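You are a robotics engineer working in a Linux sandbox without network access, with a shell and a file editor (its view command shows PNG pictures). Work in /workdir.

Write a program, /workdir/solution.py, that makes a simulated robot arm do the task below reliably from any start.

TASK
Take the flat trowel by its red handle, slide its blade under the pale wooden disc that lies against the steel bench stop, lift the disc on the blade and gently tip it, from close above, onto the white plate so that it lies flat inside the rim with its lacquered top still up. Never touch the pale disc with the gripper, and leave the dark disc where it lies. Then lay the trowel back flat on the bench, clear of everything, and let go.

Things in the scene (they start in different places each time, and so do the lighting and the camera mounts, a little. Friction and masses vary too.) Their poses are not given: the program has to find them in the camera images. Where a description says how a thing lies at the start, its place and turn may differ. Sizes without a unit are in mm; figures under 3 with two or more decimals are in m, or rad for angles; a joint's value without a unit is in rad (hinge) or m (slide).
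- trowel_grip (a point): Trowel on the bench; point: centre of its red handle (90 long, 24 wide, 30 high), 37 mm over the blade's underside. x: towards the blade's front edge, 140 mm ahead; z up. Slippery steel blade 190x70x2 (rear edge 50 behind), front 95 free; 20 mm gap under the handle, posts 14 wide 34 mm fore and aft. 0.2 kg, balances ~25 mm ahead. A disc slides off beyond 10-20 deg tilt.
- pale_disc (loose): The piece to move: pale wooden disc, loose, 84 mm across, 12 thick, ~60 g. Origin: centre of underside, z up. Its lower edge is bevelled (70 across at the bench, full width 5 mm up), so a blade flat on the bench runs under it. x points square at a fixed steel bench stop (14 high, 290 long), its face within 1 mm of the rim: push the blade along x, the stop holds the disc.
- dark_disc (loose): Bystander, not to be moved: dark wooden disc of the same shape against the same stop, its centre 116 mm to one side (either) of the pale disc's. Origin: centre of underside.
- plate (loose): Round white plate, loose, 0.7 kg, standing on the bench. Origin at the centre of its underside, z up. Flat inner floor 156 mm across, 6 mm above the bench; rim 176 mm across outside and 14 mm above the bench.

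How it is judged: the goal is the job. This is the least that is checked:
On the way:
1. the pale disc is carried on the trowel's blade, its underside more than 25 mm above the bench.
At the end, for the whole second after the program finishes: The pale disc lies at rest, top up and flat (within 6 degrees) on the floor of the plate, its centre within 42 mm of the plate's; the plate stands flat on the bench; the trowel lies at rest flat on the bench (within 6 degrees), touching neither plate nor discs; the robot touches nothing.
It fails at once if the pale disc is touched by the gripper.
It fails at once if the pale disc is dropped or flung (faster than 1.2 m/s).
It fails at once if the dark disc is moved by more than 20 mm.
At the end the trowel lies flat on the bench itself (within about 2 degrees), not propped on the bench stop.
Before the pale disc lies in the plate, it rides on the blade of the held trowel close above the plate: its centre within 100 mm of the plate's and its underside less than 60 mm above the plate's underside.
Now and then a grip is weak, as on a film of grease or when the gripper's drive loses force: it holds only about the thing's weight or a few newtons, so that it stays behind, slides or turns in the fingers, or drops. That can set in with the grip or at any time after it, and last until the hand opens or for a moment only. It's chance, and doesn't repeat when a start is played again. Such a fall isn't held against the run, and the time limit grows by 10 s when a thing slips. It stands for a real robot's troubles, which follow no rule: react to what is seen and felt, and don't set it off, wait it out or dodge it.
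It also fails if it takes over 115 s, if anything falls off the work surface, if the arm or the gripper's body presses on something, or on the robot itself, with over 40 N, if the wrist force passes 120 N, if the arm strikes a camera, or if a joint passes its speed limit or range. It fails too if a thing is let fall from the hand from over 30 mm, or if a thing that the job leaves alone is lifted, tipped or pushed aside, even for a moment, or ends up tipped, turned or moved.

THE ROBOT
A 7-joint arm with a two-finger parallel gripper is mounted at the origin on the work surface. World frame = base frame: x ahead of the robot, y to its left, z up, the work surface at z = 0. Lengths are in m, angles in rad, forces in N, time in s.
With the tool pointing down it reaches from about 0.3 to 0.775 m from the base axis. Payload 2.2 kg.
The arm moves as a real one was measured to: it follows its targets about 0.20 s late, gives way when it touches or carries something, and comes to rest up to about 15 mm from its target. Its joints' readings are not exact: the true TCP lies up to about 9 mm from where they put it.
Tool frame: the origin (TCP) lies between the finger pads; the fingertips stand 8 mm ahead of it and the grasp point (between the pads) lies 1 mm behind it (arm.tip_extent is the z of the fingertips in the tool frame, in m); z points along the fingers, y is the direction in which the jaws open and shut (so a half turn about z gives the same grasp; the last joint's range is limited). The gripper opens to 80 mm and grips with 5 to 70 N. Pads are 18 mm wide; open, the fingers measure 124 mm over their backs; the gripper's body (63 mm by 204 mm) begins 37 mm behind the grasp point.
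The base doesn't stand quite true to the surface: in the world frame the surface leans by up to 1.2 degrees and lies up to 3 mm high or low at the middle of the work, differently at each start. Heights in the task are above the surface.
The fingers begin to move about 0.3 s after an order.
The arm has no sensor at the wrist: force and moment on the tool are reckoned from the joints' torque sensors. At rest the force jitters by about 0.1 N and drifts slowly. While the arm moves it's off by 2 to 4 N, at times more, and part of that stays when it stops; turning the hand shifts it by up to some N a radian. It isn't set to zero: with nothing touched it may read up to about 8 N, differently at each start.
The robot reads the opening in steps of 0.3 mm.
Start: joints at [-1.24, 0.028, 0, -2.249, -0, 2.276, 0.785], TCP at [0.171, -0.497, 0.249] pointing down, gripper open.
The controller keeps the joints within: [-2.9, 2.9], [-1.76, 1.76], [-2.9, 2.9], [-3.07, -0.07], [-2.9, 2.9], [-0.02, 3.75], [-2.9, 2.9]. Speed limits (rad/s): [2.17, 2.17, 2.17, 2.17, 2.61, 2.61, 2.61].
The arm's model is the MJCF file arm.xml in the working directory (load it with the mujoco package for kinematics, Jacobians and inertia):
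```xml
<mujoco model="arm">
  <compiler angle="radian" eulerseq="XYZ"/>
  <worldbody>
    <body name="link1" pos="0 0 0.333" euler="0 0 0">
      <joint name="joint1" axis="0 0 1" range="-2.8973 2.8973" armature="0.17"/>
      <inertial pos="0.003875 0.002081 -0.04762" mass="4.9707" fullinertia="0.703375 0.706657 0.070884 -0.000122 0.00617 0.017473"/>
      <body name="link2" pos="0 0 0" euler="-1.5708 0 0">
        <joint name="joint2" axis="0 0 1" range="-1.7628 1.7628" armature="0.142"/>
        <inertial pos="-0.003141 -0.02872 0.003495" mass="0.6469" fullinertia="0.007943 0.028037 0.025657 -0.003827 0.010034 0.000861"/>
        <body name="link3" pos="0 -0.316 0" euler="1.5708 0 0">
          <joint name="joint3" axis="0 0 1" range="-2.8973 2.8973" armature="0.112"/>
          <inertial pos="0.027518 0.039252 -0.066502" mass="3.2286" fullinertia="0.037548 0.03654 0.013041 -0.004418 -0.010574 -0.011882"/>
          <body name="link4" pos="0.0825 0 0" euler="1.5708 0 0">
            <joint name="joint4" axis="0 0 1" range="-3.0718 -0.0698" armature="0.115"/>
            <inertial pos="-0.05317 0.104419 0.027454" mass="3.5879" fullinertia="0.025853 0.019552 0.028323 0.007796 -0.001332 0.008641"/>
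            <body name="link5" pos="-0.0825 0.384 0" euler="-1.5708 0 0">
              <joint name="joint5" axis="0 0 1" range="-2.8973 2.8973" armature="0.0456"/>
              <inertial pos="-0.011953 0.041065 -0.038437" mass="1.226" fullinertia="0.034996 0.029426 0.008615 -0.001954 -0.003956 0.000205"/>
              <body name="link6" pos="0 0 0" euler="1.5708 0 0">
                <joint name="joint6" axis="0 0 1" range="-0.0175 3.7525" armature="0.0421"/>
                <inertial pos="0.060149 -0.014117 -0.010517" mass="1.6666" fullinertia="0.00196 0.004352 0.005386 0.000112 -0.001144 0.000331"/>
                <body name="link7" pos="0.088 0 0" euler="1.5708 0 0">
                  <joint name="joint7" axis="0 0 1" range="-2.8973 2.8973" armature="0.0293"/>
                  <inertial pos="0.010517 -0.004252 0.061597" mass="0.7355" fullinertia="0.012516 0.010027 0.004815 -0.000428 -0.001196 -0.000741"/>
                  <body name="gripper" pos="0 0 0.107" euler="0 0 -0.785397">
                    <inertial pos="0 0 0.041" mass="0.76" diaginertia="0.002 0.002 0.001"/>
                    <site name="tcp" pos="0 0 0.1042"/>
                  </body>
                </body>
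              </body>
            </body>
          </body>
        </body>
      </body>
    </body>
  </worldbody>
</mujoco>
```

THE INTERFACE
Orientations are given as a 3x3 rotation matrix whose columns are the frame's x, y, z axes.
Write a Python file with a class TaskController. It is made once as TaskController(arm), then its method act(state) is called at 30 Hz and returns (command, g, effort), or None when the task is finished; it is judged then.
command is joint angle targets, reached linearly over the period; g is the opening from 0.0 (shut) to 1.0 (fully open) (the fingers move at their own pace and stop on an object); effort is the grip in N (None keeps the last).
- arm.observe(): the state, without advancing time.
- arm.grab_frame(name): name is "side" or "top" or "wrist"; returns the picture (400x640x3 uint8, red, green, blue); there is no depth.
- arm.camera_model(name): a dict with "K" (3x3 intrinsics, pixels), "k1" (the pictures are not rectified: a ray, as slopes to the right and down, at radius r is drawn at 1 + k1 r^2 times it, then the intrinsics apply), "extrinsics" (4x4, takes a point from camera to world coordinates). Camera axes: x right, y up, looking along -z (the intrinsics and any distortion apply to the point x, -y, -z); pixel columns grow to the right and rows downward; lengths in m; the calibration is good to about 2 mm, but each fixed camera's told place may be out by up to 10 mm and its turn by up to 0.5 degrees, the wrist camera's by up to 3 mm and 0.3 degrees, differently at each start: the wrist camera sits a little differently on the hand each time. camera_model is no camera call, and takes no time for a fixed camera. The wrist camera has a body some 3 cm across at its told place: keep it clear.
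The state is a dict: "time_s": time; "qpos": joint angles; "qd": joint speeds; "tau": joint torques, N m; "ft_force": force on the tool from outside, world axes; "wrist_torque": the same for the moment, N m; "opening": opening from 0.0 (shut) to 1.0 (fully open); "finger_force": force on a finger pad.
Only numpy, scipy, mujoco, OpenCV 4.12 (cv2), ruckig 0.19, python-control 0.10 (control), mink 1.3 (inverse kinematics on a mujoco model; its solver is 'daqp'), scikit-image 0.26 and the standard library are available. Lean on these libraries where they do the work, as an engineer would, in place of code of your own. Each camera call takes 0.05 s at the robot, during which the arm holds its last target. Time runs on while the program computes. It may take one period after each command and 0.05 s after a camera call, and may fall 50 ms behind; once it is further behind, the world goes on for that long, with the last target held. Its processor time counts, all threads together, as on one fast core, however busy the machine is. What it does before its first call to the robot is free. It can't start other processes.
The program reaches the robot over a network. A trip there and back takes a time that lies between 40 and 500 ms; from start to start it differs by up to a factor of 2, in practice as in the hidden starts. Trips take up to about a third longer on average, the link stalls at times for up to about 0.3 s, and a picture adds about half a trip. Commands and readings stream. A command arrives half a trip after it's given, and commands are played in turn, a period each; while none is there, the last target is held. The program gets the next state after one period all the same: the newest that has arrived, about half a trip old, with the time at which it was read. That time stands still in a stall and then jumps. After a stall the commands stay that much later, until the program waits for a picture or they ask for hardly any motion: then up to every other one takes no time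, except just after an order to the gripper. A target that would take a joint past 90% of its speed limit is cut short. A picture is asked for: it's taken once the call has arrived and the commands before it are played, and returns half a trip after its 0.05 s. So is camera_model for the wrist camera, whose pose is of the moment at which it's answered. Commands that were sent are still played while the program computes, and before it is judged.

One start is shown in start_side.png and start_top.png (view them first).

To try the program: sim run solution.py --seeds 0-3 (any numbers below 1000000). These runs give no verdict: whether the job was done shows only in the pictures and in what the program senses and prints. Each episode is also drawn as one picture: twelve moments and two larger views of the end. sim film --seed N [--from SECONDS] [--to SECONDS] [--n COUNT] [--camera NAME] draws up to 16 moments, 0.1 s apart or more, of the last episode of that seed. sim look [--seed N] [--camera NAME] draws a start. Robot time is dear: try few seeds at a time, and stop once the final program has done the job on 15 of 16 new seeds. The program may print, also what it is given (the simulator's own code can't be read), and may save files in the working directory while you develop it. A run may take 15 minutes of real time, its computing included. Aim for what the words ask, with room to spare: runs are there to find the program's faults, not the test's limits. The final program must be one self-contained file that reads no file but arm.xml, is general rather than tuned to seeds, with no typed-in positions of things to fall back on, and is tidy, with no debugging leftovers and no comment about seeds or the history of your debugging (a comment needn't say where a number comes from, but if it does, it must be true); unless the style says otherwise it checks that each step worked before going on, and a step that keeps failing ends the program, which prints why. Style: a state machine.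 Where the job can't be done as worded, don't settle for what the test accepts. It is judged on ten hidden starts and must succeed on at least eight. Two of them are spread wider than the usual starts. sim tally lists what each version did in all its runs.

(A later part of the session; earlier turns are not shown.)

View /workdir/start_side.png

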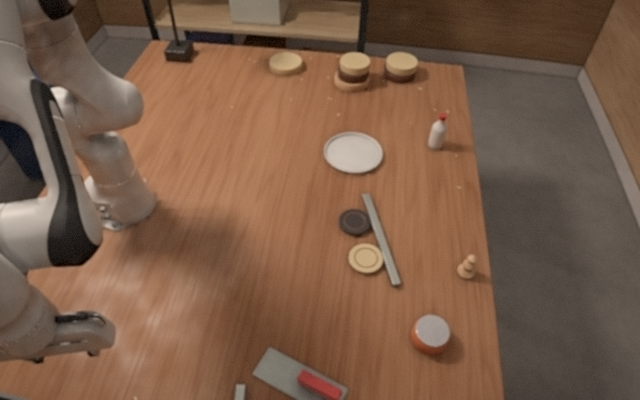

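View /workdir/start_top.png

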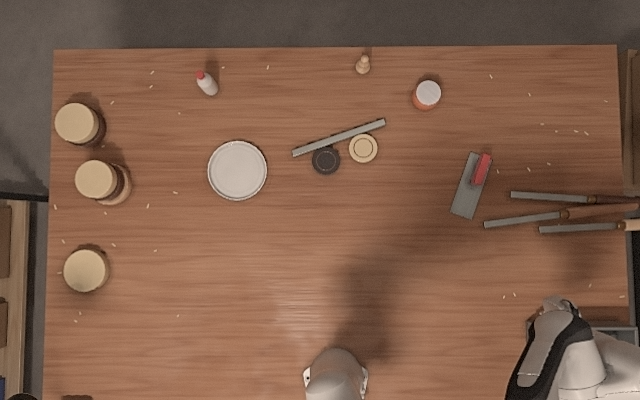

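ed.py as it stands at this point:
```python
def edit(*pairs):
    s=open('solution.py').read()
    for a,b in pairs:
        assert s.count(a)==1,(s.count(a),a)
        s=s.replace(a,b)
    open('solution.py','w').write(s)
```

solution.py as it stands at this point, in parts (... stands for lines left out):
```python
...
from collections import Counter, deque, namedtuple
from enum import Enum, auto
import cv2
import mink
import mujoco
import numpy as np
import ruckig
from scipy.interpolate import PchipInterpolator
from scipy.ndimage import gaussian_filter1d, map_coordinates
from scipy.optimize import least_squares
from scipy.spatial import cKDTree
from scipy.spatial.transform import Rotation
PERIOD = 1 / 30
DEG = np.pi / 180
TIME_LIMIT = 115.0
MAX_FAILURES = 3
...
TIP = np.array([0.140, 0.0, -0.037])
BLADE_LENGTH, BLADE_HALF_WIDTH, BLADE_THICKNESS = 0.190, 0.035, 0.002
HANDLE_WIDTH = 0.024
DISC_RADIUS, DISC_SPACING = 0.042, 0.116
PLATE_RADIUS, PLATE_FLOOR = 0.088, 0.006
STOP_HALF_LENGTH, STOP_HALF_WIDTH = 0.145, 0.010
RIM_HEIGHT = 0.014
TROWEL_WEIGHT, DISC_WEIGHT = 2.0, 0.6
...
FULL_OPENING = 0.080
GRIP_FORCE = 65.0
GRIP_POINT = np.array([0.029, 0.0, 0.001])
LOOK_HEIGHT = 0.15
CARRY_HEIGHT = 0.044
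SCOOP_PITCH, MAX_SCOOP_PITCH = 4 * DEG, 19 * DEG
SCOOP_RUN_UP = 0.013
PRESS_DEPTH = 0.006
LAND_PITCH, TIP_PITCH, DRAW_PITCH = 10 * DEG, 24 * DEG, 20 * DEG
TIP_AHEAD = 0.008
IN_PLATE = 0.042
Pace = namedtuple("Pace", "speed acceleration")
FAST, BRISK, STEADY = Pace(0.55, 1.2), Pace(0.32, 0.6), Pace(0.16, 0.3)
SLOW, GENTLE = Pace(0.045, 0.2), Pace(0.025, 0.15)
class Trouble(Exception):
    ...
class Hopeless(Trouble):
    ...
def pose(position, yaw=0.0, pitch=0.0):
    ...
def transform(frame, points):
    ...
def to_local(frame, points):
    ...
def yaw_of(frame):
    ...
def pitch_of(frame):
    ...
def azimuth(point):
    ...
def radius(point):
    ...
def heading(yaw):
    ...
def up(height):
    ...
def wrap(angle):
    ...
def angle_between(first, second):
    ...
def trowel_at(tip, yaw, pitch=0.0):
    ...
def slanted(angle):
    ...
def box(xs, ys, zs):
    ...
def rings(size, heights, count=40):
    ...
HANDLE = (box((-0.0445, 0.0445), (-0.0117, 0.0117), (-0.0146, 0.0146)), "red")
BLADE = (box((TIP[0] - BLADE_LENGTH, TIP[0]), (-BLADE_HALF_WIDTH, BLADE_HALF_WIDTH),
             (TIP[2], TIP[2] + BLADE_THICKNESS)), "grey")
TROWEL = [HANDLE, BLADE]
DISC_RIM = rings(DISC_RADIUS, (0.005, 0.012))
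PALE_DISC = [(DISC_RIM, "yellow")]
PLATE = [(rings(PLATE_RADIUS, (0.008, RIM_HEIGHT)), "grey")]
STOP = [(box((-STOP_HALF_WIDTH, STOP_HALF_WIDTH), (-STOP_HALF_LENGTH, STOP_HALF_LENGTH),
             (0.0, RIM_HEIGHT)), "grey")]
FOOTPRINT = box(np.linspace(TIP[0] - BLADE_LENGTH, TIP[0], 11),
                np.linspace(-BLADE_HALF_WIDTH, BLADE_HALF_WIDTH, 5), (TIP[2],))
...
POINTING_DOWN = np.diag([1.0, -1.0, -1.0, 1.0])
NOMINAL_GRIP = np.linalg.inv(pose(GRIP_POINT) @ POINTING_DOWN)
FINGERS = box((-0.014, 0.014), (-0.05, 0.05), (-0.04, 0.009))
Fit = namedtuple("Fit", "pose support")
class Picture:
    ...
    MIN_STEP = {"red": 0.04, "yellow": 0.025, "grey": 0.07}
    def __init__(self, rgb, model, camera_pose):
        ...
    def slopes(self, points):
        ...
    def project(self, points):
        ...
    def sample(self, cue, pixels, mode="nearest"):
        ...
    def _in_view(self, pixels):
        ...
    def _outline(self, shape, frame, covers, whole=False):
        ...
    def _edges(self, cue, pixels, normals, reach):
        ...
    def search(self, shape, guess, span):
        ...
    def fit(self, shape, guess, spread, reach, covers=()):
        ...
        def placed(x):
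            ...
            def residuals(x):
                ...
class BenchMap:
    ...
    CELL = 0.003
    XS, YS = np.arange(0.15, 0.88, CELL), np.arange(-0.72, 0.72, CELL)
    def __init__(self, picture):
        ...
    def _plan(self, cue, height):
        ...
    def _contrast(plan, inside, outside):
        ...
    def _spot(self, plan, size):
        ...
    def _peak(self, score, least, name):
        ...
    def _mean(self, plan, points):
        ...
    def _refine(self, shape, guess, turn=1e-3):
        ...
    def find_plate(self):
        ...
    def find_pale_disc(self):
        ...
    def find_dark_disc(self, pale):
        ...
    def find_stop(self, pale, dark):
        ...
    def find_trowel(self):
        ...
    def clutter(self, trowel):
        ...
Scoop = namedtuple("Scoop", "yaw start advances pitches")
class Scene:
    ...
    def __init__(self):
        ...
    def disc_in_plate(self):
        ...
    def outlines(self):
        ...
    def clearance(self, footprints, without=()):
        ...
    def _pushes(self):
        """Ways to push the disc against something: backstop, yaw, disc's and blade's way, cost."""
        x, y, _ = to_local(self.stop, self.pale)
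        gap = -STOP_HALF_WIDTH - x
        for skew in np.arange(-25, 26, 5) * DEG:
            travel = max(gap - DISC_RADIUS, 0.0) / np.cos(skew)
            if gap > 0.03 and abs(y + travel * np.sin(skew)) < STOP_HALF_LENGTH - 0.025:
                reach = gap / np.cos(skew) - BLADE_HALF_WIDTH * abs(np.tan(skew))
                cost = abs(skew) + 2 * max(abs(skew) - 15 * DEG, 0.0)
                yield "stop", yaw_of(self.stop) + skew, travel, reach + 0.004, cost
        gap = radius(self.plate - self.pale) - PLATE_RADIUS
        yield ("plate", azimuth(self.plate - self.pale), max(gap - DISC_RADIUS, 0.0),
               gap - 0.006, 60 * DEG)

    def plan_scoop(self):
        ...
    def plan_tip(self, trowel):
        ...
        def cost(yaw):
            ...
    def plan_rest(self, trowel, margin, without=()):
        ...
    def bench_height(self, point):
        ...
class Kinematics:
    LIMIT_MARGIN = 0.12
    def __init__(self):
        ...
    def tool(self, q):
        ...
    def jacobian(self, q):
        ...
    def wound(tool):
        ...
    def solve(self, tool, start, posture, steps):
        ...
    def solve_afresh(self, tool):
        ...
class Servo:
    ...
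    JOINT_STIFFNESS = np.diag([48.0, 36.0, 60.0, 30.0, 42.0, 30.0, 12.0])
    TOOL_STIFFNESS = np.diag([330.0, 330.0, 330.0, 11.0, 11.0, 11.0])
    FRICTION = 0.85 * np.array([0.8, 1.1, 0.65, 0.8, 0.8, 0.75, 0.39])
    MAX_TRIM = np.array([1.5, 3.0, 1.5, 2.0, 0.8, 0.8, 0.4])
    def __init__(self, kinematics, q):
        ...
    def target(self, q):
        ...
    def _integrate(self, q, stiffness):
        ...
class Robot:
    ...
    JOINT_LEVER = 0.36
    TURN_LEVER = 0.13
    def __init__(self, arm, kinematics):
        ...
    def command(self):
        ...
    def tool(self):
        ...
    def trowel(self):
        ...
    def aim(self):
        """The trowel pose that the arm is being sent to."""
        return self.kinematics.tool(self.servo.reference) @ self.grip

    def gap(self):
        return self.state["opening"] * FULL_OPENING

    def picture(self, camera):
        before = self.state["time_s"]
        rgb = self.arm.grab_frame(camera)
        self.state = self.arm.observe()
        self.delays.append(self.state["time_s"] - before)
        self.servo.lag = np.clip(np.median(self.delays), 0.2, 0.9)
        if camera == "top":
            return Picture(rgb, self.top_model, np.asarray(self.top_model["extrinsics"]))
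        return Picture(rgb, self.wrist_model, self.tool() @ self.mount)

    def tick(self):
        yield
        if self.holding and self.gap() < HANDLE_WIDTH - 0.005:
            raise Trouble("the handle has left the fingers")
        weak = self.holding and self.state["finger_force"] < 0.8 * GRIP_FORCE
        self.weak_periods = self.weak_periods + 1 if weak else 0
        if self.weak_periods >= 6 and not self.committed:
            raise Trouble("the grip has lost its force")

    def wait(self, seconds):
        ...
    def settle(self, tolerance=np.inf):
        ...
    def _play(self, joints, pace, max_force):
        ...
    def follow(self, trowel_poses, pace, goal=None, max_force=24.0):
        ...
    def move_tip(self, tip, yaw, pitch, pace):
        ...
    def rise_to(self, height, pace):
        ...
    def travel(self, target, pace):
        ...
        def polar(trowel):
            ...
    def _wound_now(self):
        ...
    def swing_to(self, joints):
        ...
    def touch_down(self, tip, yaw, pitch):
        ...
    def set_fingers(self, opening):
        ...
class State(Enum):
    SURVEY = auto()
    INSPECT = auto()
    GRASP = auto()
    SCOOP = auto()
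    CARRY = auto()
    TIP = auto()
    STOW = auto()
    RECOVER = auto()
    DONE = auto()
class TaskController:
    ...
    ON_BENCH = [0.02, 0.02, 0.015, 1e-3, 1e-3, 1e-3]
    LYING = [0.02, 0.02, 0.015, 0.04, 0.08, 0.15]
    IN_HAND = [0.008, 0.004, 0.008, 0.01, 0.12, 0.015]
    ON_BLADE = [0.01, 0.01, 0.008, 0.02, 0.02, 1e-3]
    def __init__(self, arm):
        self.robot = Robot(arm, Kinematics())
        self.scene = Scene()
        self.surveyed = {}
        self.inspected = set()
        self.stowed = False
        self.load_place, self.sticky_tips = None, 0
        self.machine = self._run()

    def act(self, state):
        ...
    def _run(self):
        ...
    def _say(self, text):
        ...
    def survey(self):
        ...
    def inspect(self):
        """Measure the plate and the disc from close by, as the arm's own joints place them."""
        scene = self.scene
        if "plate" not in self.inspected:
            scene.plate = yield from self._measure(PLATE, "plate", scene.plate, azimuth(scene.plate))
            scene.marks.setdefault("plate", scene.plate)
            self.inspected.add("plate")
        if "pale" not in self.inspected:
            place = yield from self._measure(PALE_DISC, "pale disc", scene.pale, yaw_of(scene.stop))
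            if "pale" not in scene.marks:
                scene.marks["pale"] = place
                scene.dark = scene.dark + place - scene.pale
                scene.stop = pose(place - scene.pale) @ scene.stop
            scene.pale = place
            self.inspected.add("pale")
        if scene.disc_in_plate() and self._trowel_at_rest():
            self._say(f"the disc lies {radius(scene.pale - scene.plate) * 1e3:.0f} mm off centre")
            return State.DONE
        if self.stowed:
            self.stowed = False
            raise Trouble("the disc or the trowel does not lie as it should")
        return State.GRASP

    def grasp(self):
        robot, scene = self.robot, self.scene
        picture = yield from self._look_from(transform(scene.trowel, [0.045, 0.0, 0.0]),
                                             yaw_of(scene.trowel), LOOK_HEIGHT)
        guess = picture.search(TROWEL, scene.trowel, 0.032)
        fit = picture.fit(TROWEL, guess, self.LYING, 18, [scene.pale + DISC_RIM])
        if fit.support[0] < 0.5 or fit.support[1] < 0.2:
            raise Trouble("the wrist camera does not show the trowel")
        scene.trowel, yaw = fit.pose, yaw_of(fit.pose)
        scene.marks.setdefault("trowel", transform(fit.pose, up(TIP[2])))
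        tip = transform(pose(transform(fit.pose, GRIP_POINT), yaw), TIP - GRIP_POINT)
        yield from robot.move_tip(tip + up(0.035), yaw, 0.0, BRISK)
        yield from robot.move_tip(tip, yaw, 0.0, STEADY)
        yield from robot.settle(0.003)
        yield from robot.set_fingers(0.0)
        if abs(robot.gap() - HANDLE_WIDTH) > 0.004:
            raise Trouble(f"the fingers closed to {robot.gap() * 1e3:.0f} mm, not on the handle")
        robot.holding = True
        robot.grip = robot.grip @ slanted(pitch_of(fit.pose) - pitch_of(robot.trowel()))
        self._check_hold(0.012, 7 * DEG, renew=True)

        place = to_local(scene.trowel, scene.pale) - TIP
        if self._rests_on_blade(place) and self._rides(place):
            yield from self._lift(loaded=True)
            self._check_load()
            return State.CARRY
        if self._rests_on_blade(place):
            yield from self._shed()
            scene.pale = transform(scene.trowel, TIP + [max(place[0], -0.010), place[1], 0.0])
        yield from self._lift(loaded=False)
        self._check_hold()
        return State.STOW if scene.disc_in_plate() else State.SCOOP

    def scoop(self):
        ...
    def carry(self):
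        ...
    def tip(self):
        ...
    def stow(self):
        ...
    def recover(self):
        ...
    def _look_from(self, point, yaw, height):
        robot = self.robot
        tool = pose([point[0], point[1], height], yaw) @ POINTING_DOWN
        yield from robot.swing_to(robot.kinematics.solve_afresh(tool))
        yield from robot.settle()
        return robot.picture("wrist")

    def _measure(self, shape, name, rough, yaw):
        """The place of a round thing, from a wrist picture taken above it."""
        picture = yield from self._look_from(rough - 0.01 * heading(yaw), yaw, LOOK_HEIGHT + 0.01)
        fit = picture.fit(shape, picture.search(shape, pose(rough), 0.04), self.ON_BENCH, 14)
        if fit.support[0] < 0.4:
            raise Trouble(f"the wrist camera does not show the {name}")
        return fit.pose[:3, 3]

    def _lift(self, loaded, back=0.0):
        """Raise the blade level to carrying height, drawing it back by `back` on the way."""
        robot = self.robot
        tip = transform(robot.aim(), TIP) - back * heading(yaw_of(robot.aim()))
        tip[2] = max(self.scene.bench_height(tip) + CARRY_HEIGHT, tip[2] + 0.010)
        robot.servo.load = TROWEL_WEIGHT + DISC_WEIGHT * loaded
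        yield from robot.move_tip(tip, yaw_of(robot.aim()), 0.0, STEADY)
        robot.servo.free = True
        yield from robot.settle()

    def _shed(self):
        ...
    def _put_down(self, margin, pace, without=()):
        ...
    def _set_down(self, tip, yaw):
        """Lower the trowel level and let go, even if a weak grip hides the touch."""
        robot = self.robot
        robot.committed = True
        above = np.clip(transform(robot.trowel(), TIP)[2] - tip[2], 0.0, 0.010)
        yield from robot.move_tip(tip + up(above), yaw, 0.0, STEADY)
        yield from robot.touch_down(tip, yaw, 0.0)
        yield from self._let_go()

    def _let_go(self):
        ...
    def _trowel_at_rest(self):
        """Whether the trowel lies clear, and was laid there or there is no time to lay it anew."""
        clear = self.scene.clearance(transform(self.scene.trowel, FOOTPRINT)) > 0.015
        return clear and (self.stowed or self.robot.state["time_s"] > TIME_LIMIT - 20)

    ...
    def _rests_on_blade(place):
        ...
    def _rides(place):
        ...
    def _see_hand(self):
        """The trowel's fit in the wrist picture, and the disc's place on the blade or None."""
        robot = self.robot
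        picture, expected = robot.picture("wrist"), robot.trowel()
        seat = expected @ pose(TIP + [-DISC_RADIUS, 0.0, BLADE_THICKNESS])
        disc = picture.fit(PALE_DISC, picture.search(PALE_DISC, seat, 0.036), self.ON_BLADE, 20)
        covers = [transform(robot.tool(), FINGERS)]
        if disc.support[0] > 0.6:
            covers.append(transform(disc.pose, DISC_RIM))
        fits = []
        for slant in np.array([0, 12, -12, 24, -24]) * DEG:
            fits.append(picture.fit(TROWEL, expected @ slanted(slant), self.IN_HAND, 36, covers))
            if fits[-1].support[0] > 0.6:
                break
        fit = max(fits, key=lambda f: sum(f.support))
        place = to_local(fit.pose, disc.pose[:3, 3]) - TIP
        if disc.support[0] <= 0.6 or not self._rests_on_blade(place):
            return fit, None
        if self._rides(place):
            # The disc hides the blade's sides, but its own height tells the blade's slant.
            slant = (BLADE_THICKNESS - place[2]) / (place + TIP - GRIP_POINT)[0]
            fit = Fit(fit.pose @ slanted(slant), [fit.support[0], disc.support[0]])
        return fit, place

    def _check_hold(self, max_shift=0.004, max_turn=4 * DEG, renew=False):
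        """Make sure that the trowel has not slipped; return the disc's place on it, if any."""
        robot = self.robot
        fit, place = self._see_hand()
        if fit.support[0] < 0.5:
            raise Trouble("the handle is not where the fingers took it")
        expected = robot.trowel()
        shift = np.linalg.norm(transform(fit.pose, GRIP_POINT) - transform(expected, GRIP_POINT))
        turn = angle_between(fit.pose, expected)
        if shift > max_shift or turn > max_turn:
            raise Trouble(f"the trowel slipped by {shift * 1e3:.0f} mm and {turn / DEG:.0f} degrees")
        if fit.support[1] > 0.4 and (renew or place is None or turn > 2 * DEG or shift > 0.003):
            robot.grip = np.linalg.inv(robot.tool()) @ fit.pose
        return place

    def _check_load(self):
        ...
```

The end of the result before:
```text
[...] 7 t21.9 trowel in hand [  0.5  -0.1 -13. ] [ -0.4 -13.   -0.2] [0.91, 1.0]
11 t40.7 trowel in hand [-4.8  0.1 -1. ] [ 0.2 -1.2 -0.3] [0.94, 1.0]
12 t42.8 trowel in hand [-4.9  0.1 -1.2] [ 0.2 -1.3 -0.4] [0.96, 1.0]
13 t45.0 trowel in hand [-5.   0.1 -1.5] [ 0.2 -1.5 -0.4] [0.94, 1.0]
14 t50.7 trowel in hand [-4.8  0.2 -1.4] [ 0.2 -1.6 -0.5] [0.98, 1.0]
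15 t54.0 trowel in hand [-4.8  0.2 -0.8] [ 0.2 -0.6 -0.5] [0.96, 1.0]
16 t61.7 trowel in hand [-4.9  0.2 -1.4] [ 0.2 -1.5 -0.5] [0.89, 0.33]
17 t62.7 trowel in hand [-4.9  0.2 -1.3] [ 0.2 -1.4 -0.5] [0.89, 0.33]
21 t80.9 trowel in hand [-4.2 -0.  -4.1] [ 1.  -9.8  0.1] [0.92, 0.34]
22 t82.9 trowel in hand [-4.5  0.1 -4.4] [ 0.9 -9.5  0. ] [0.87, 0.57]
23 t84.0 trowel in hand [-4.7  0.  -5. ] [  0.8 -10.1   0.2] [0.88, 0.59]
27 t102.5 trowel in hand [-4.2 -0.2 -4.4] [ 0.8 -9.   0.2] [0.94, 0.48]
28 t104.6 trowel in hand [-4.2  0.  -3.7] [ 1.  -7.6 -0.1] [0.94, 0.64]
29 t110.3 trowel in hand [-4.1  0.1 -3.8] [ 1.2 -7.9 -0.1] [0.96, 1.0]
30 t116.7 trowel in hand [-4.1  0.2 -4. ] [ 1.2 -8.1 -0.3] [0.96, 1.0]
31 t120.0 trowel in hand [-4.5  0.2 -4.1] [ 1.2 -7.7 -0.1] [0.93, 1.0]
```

```bash
cd /workdir; python - <<'E'
from ed import edit
edit(('''        weak = self.holding and self.state["finger_force"] < 0.8 * GRIP_FORCE
        self.weak_periods = self.weak_periods + 1 if weak else 0
''','''        self.weak_periods = self.weak_periods + 1 if self.holding and self.grip_is_weak() else 0
'''),
('''    def picture(self, camera):''','''    def grip_is_weak(self):
        return self.state["finger_force"] < 0.9 * GRIP_FORCE

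    def picture(self, camera):'''),
('''        yield from robot.set_fingers(0.0)
        if abs(robot.gap() - HANDLE_WIDTH) > 0.004:
            raise Trouble(f"the fingers closed to {robot.gap() * 1e3:.0f} mm, not on the handle")
        robot.holding = True
        robot.grip = robot.grip @ slanted(pitch_of(fit.pose) - pitch_of(robot.trowel()))
        self._check_hold(0.012, 7 * DEG, renew=True)
''','''        yield from self._close_on_handle(pitch_of(fit.pose))
'''),
('''    def _lift(self, loaded''','''    def _close_on_handle(self, pitch):
        """Grip the trowel, which lies at this pitch, and once more if the grip feels weak."""
        robot = self.robot
        self.laid_down = False
        robot.grip = robot.grip @ slanted(pitch - pitch_of(robot.trowel()))
        for attempt in range(2):
            if attempt:
                self._say("the grip feels weak, taking it anew")
                yield from robot.set_fingers(1.0)
            yield from robot.set_fingers(0.0)
            if abs(robot.gap() - HANDLE_WIDTH) > 0.004:
                raise Trouble(f"the fingers closed to {robot.gap() * 1e3:.0f} mm, not on the handle")
            robot.holding = True
            self._check_hold(0.012, 7 * DEG, renew=True)
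            if not robot.grip_is_weak():
                return
        raise Trouble("the grip stays weak")

    def _lift(self, loaded'''),
('''        if fit.support[1] > 0.4 and (renew or place is None or turn > 2 * DEG or shift > 0.003):
''','''        # A loaded blade is measured less well, so small changes are then not taken over.
        if renew or place is None or turn > 2 * DEG or shift > 0.003:
'''),
('''            fit = Fit(fit.pose @ slanted(slant), [fit.support[0], disc.support[0]])''','''            fit = fit._replace(pose=fit.pose @ slanted(slant))'''),
('''        if disc.support[0] > 0.6:
''','''        disc_seen = disc.support[0] > 0.7
        if disc_seen:
'''),
('if disc.support[0] <= 0.6 or not','if not disc_seen or not'),
('''        yield from robot.touch_down(tip, yaw, 0.0)
''','''        yield from robot.touch_down(tip, yaw, 0.0)
        self.laid_down = True
'''),
('(self.stowed or self.robot','(self.laid_down or self.robot'),
('''        self.stowed = False
        self.load''','''        self.laid_down = self.stowed = False
        self.load'''),
('''        tool = pose([point[0], point[1], height], yaw) @ POINTING_DOWN
''','''        tool = pose(min(radius(point), 0.73) * heading(azimuth(point)) + up(height), yaw)
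        tool = tool @ POINTING_DOWN
'''),
('''        gap = radius(self.plate - self.pale) - PLATE_RADIUS
        yield ("plate", azimuth(self.plate - self.pale), max(gap - DISC_RADIUS, 0.0),
               gap - 0.006, 60 * DEG)''','''        gap = radius(self.plate - self.pale) - PLATE_RADIUS
        if gap > 0.01:
            yield ("plate", azimuth(self.plate - self.pale), max(gap - DISC_RADIUS, 0.0),
                   gap - 0.006, 60 * DEG)'''),
)
E
cat > t_kin.py <<'E'
import numpy as np,solution as S,sys
from multiprocessing import Pool
class Arm:
    q=np.array([-1.24,0.028,0,-2.249,0,2.276,0.785])
    def observe(s): return dict(time_s=0,qpos=s.q.copy(),qd=np.zeros(7),ft_force=np.zeros(3),opening=.3,finger_force=65.)
    def camera_model(s,n): return dict(extrinsics=np.eye(4))
def one(seed):
    r=np.random.default_rng(seed); U=r.uniform; a=Arm(); C=S.TaskController(a); R=C.robot; K=R.kinematics; sc=C.scene
    while 1:
        side=r.choice([-1,1]); mid=np.array([U(.5,.73),U(-.15,.15),0]); y=U(-.7,.7); d=r.choice([-1,1])*.058*S.heading(y+np.pi/2)
        sc.pale,sc.dark=mid+d,mid-d; sc.stop=S.pose(mid+.052*S.heading(y),y); sc.plate=np.array([U(.32,.65),side*U(.12,.45),0]); sc.trowel=S.pose([U(.35,.66),-side*U(.18,.47),.037],U(-np.pi,np.pi))
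        if max(map(S.radius,(sc.pale,sc.plate,sc.trowel[:3,3])))<.76 and min(S.radius(sc.plate-p) for p in (sc.pale,sc.dark))>.175 and sc.clearance(S.transform(sc.trowel,S.FOOTPRINT))>.01 and np.linalg.norm(sc.outlines()['stop']-sc.plate,axis=1).min()>.09: break
    sc.marks={'a':sc.plate}; sc.clutter=lambda p:0*p[...,0,0]; R.picture=lambda c:None
    rec=[]; name='?'
    def do(n,g):
        nonlocal name; name=n
        for _ in g: a.q=R.servo.reference.copy(); R.state=a.observe(); T=K.tool(a.q); rec.append((n,a.q,T,S.transform(T@R.grip,S.FOOTPRINT)))
    try:
        do('look',C._look_from(sc.plate,S.azimuth(sc.plate),.16)); do('look',C._look_from(sc.pale,y,.16)); ty=S.yaw_of(sc.trowel); do('look',C._look_from(S.transform(sc.trowel,[.045,0,0]),ty,.15))
        tip=S.transform(sc.trowel,S.TIP); do('down',R.move_tip(tip+S.up(.035),ty,0,S.BRISK)); do('down',R.move_tip(tip,ty,0,S.STEADY)); R.holding=True; do('lift',C._lift(False))
        C._check_hold=lambda *x,**k:(None if name=='tip' else np.array([-.04,0,0]))
        def td(tip,yaw,p): yield from R.move_tip(tip,yaw,p,S.GENTLE); return tip[2]
        R.touch_down=td; R.set_fingers=lambda o:iter(())
        p=sc.plan_scoop(); do('scoop',C.scoop()); do('carry',C.carry()); do('tip',C.tip()); do('stow',C.stow()); cl=sc.clearance(rec[-1][3]); do('look',R.swing_to(R.home))
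    except S.Trouble as e: return f'{seed} {name} {e} plate rel {S.to_local(S.pose(sc.pale,y),sc.plate).round(2)} r {S.radius(sc.pale):.2f} {S.radius(sc.plate):.2f} {S.radius(sc.trowel[:3,3]):.2f}'
    q=np.array([x[1] for x in rec]); v=abs(np.diff(q,axis=0))*30/np.array([2.17]*4+[2.61]*3); i=v.max(1).argmax()
    tc=np.array([S.transform(x[2]@R.grip,[.1,0,-.035]) for x in rec if x[0]=='carry']); acc=np.linalg.norm(tc[8:]-2*tc[4:-4]+tc[:-8],axis=1).max()*(30/4)**2
    return (v.max(),min(x[2][2,3] for x in rec if x[0]=='look'),min(S.radius(x[2][:3,3]) for x in rec),max(S.radius(x[2][:3,3]) for x in rec),cl,acc,np.degrees(p.pitches[0]),len(rec)/30,q[:,3].min(),min(np.hypot(*x[3][:,:2].T).min() for x in rec if x[0]!='look'),seed)
res=Pool(4).map(one,range(400))
for r in res:
    if isinstance(r,str): print(r)
A=np.array([r for r in res if not isinstance(r,str)]); np.set_printoptions(precision=3,suppress=True,linewidth=150)
print('v lookz rmin rmax clear acc pitch T q4 bladeR'); print(np.percentile(A[:,:-1],[0,2,50,98,100],axis=0)); print(A[A[:,:-1].argmax(0),-1],A[A[:,:-1].argmin(0),-1])
E
time OMP_NUM_THREADS=1 python t_kin.py
```

```text
26 lift there is no clear way to slide the blade under the disc plate rel [-0.18  0.02  0.  ] r 0.66 0.53 0.55
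109 lift there is no clear way to slide the blade under the disc plate rel [-0.2   0.01  0.  ] r 0.72 0.55 0.51
204 carry the arm cannot reach [0.257 0.265 0.077] plate rel [-0.39 -0.05  0.  ] r 0.71 0.37 0.45
297 lift there is no clear way to slide the blade under the disc plate rel [-0.17 -0.06  0.  ] r 0.56 0.39 0.71
v lookz rmin rmax clear acc pitch T q4 bladeR
[[ 0.401  0.07   0.334  0.525  0.046  0.261  4.    33.133 -2.923  0.246]
 [ 0.468  0.136  0.339  0.561  0.05   0.285  4.    33.697 -2.876  0.253]
 [ 0.585  0.15   0.381  0.686  0.057  0.315  4.    36.55  -2.787  0.306]
 [ 0.704  0.15   0.445  0.746  0.076  0.354  8.865 40.373 -2.577  0.369]
 [ 0.71   0.151  0.459  0.788  0.079  0.464 18.671 41.067 -2.531  0.377]]
[362. 384. 365. 362. 233.  40. 189.  22. 365. 293.] [286. 299. 118. 364.  73. 264.   0. 222. 284. 118.]

real	0m18.935s
user	1m12.582s
sys	0m0.287s
```

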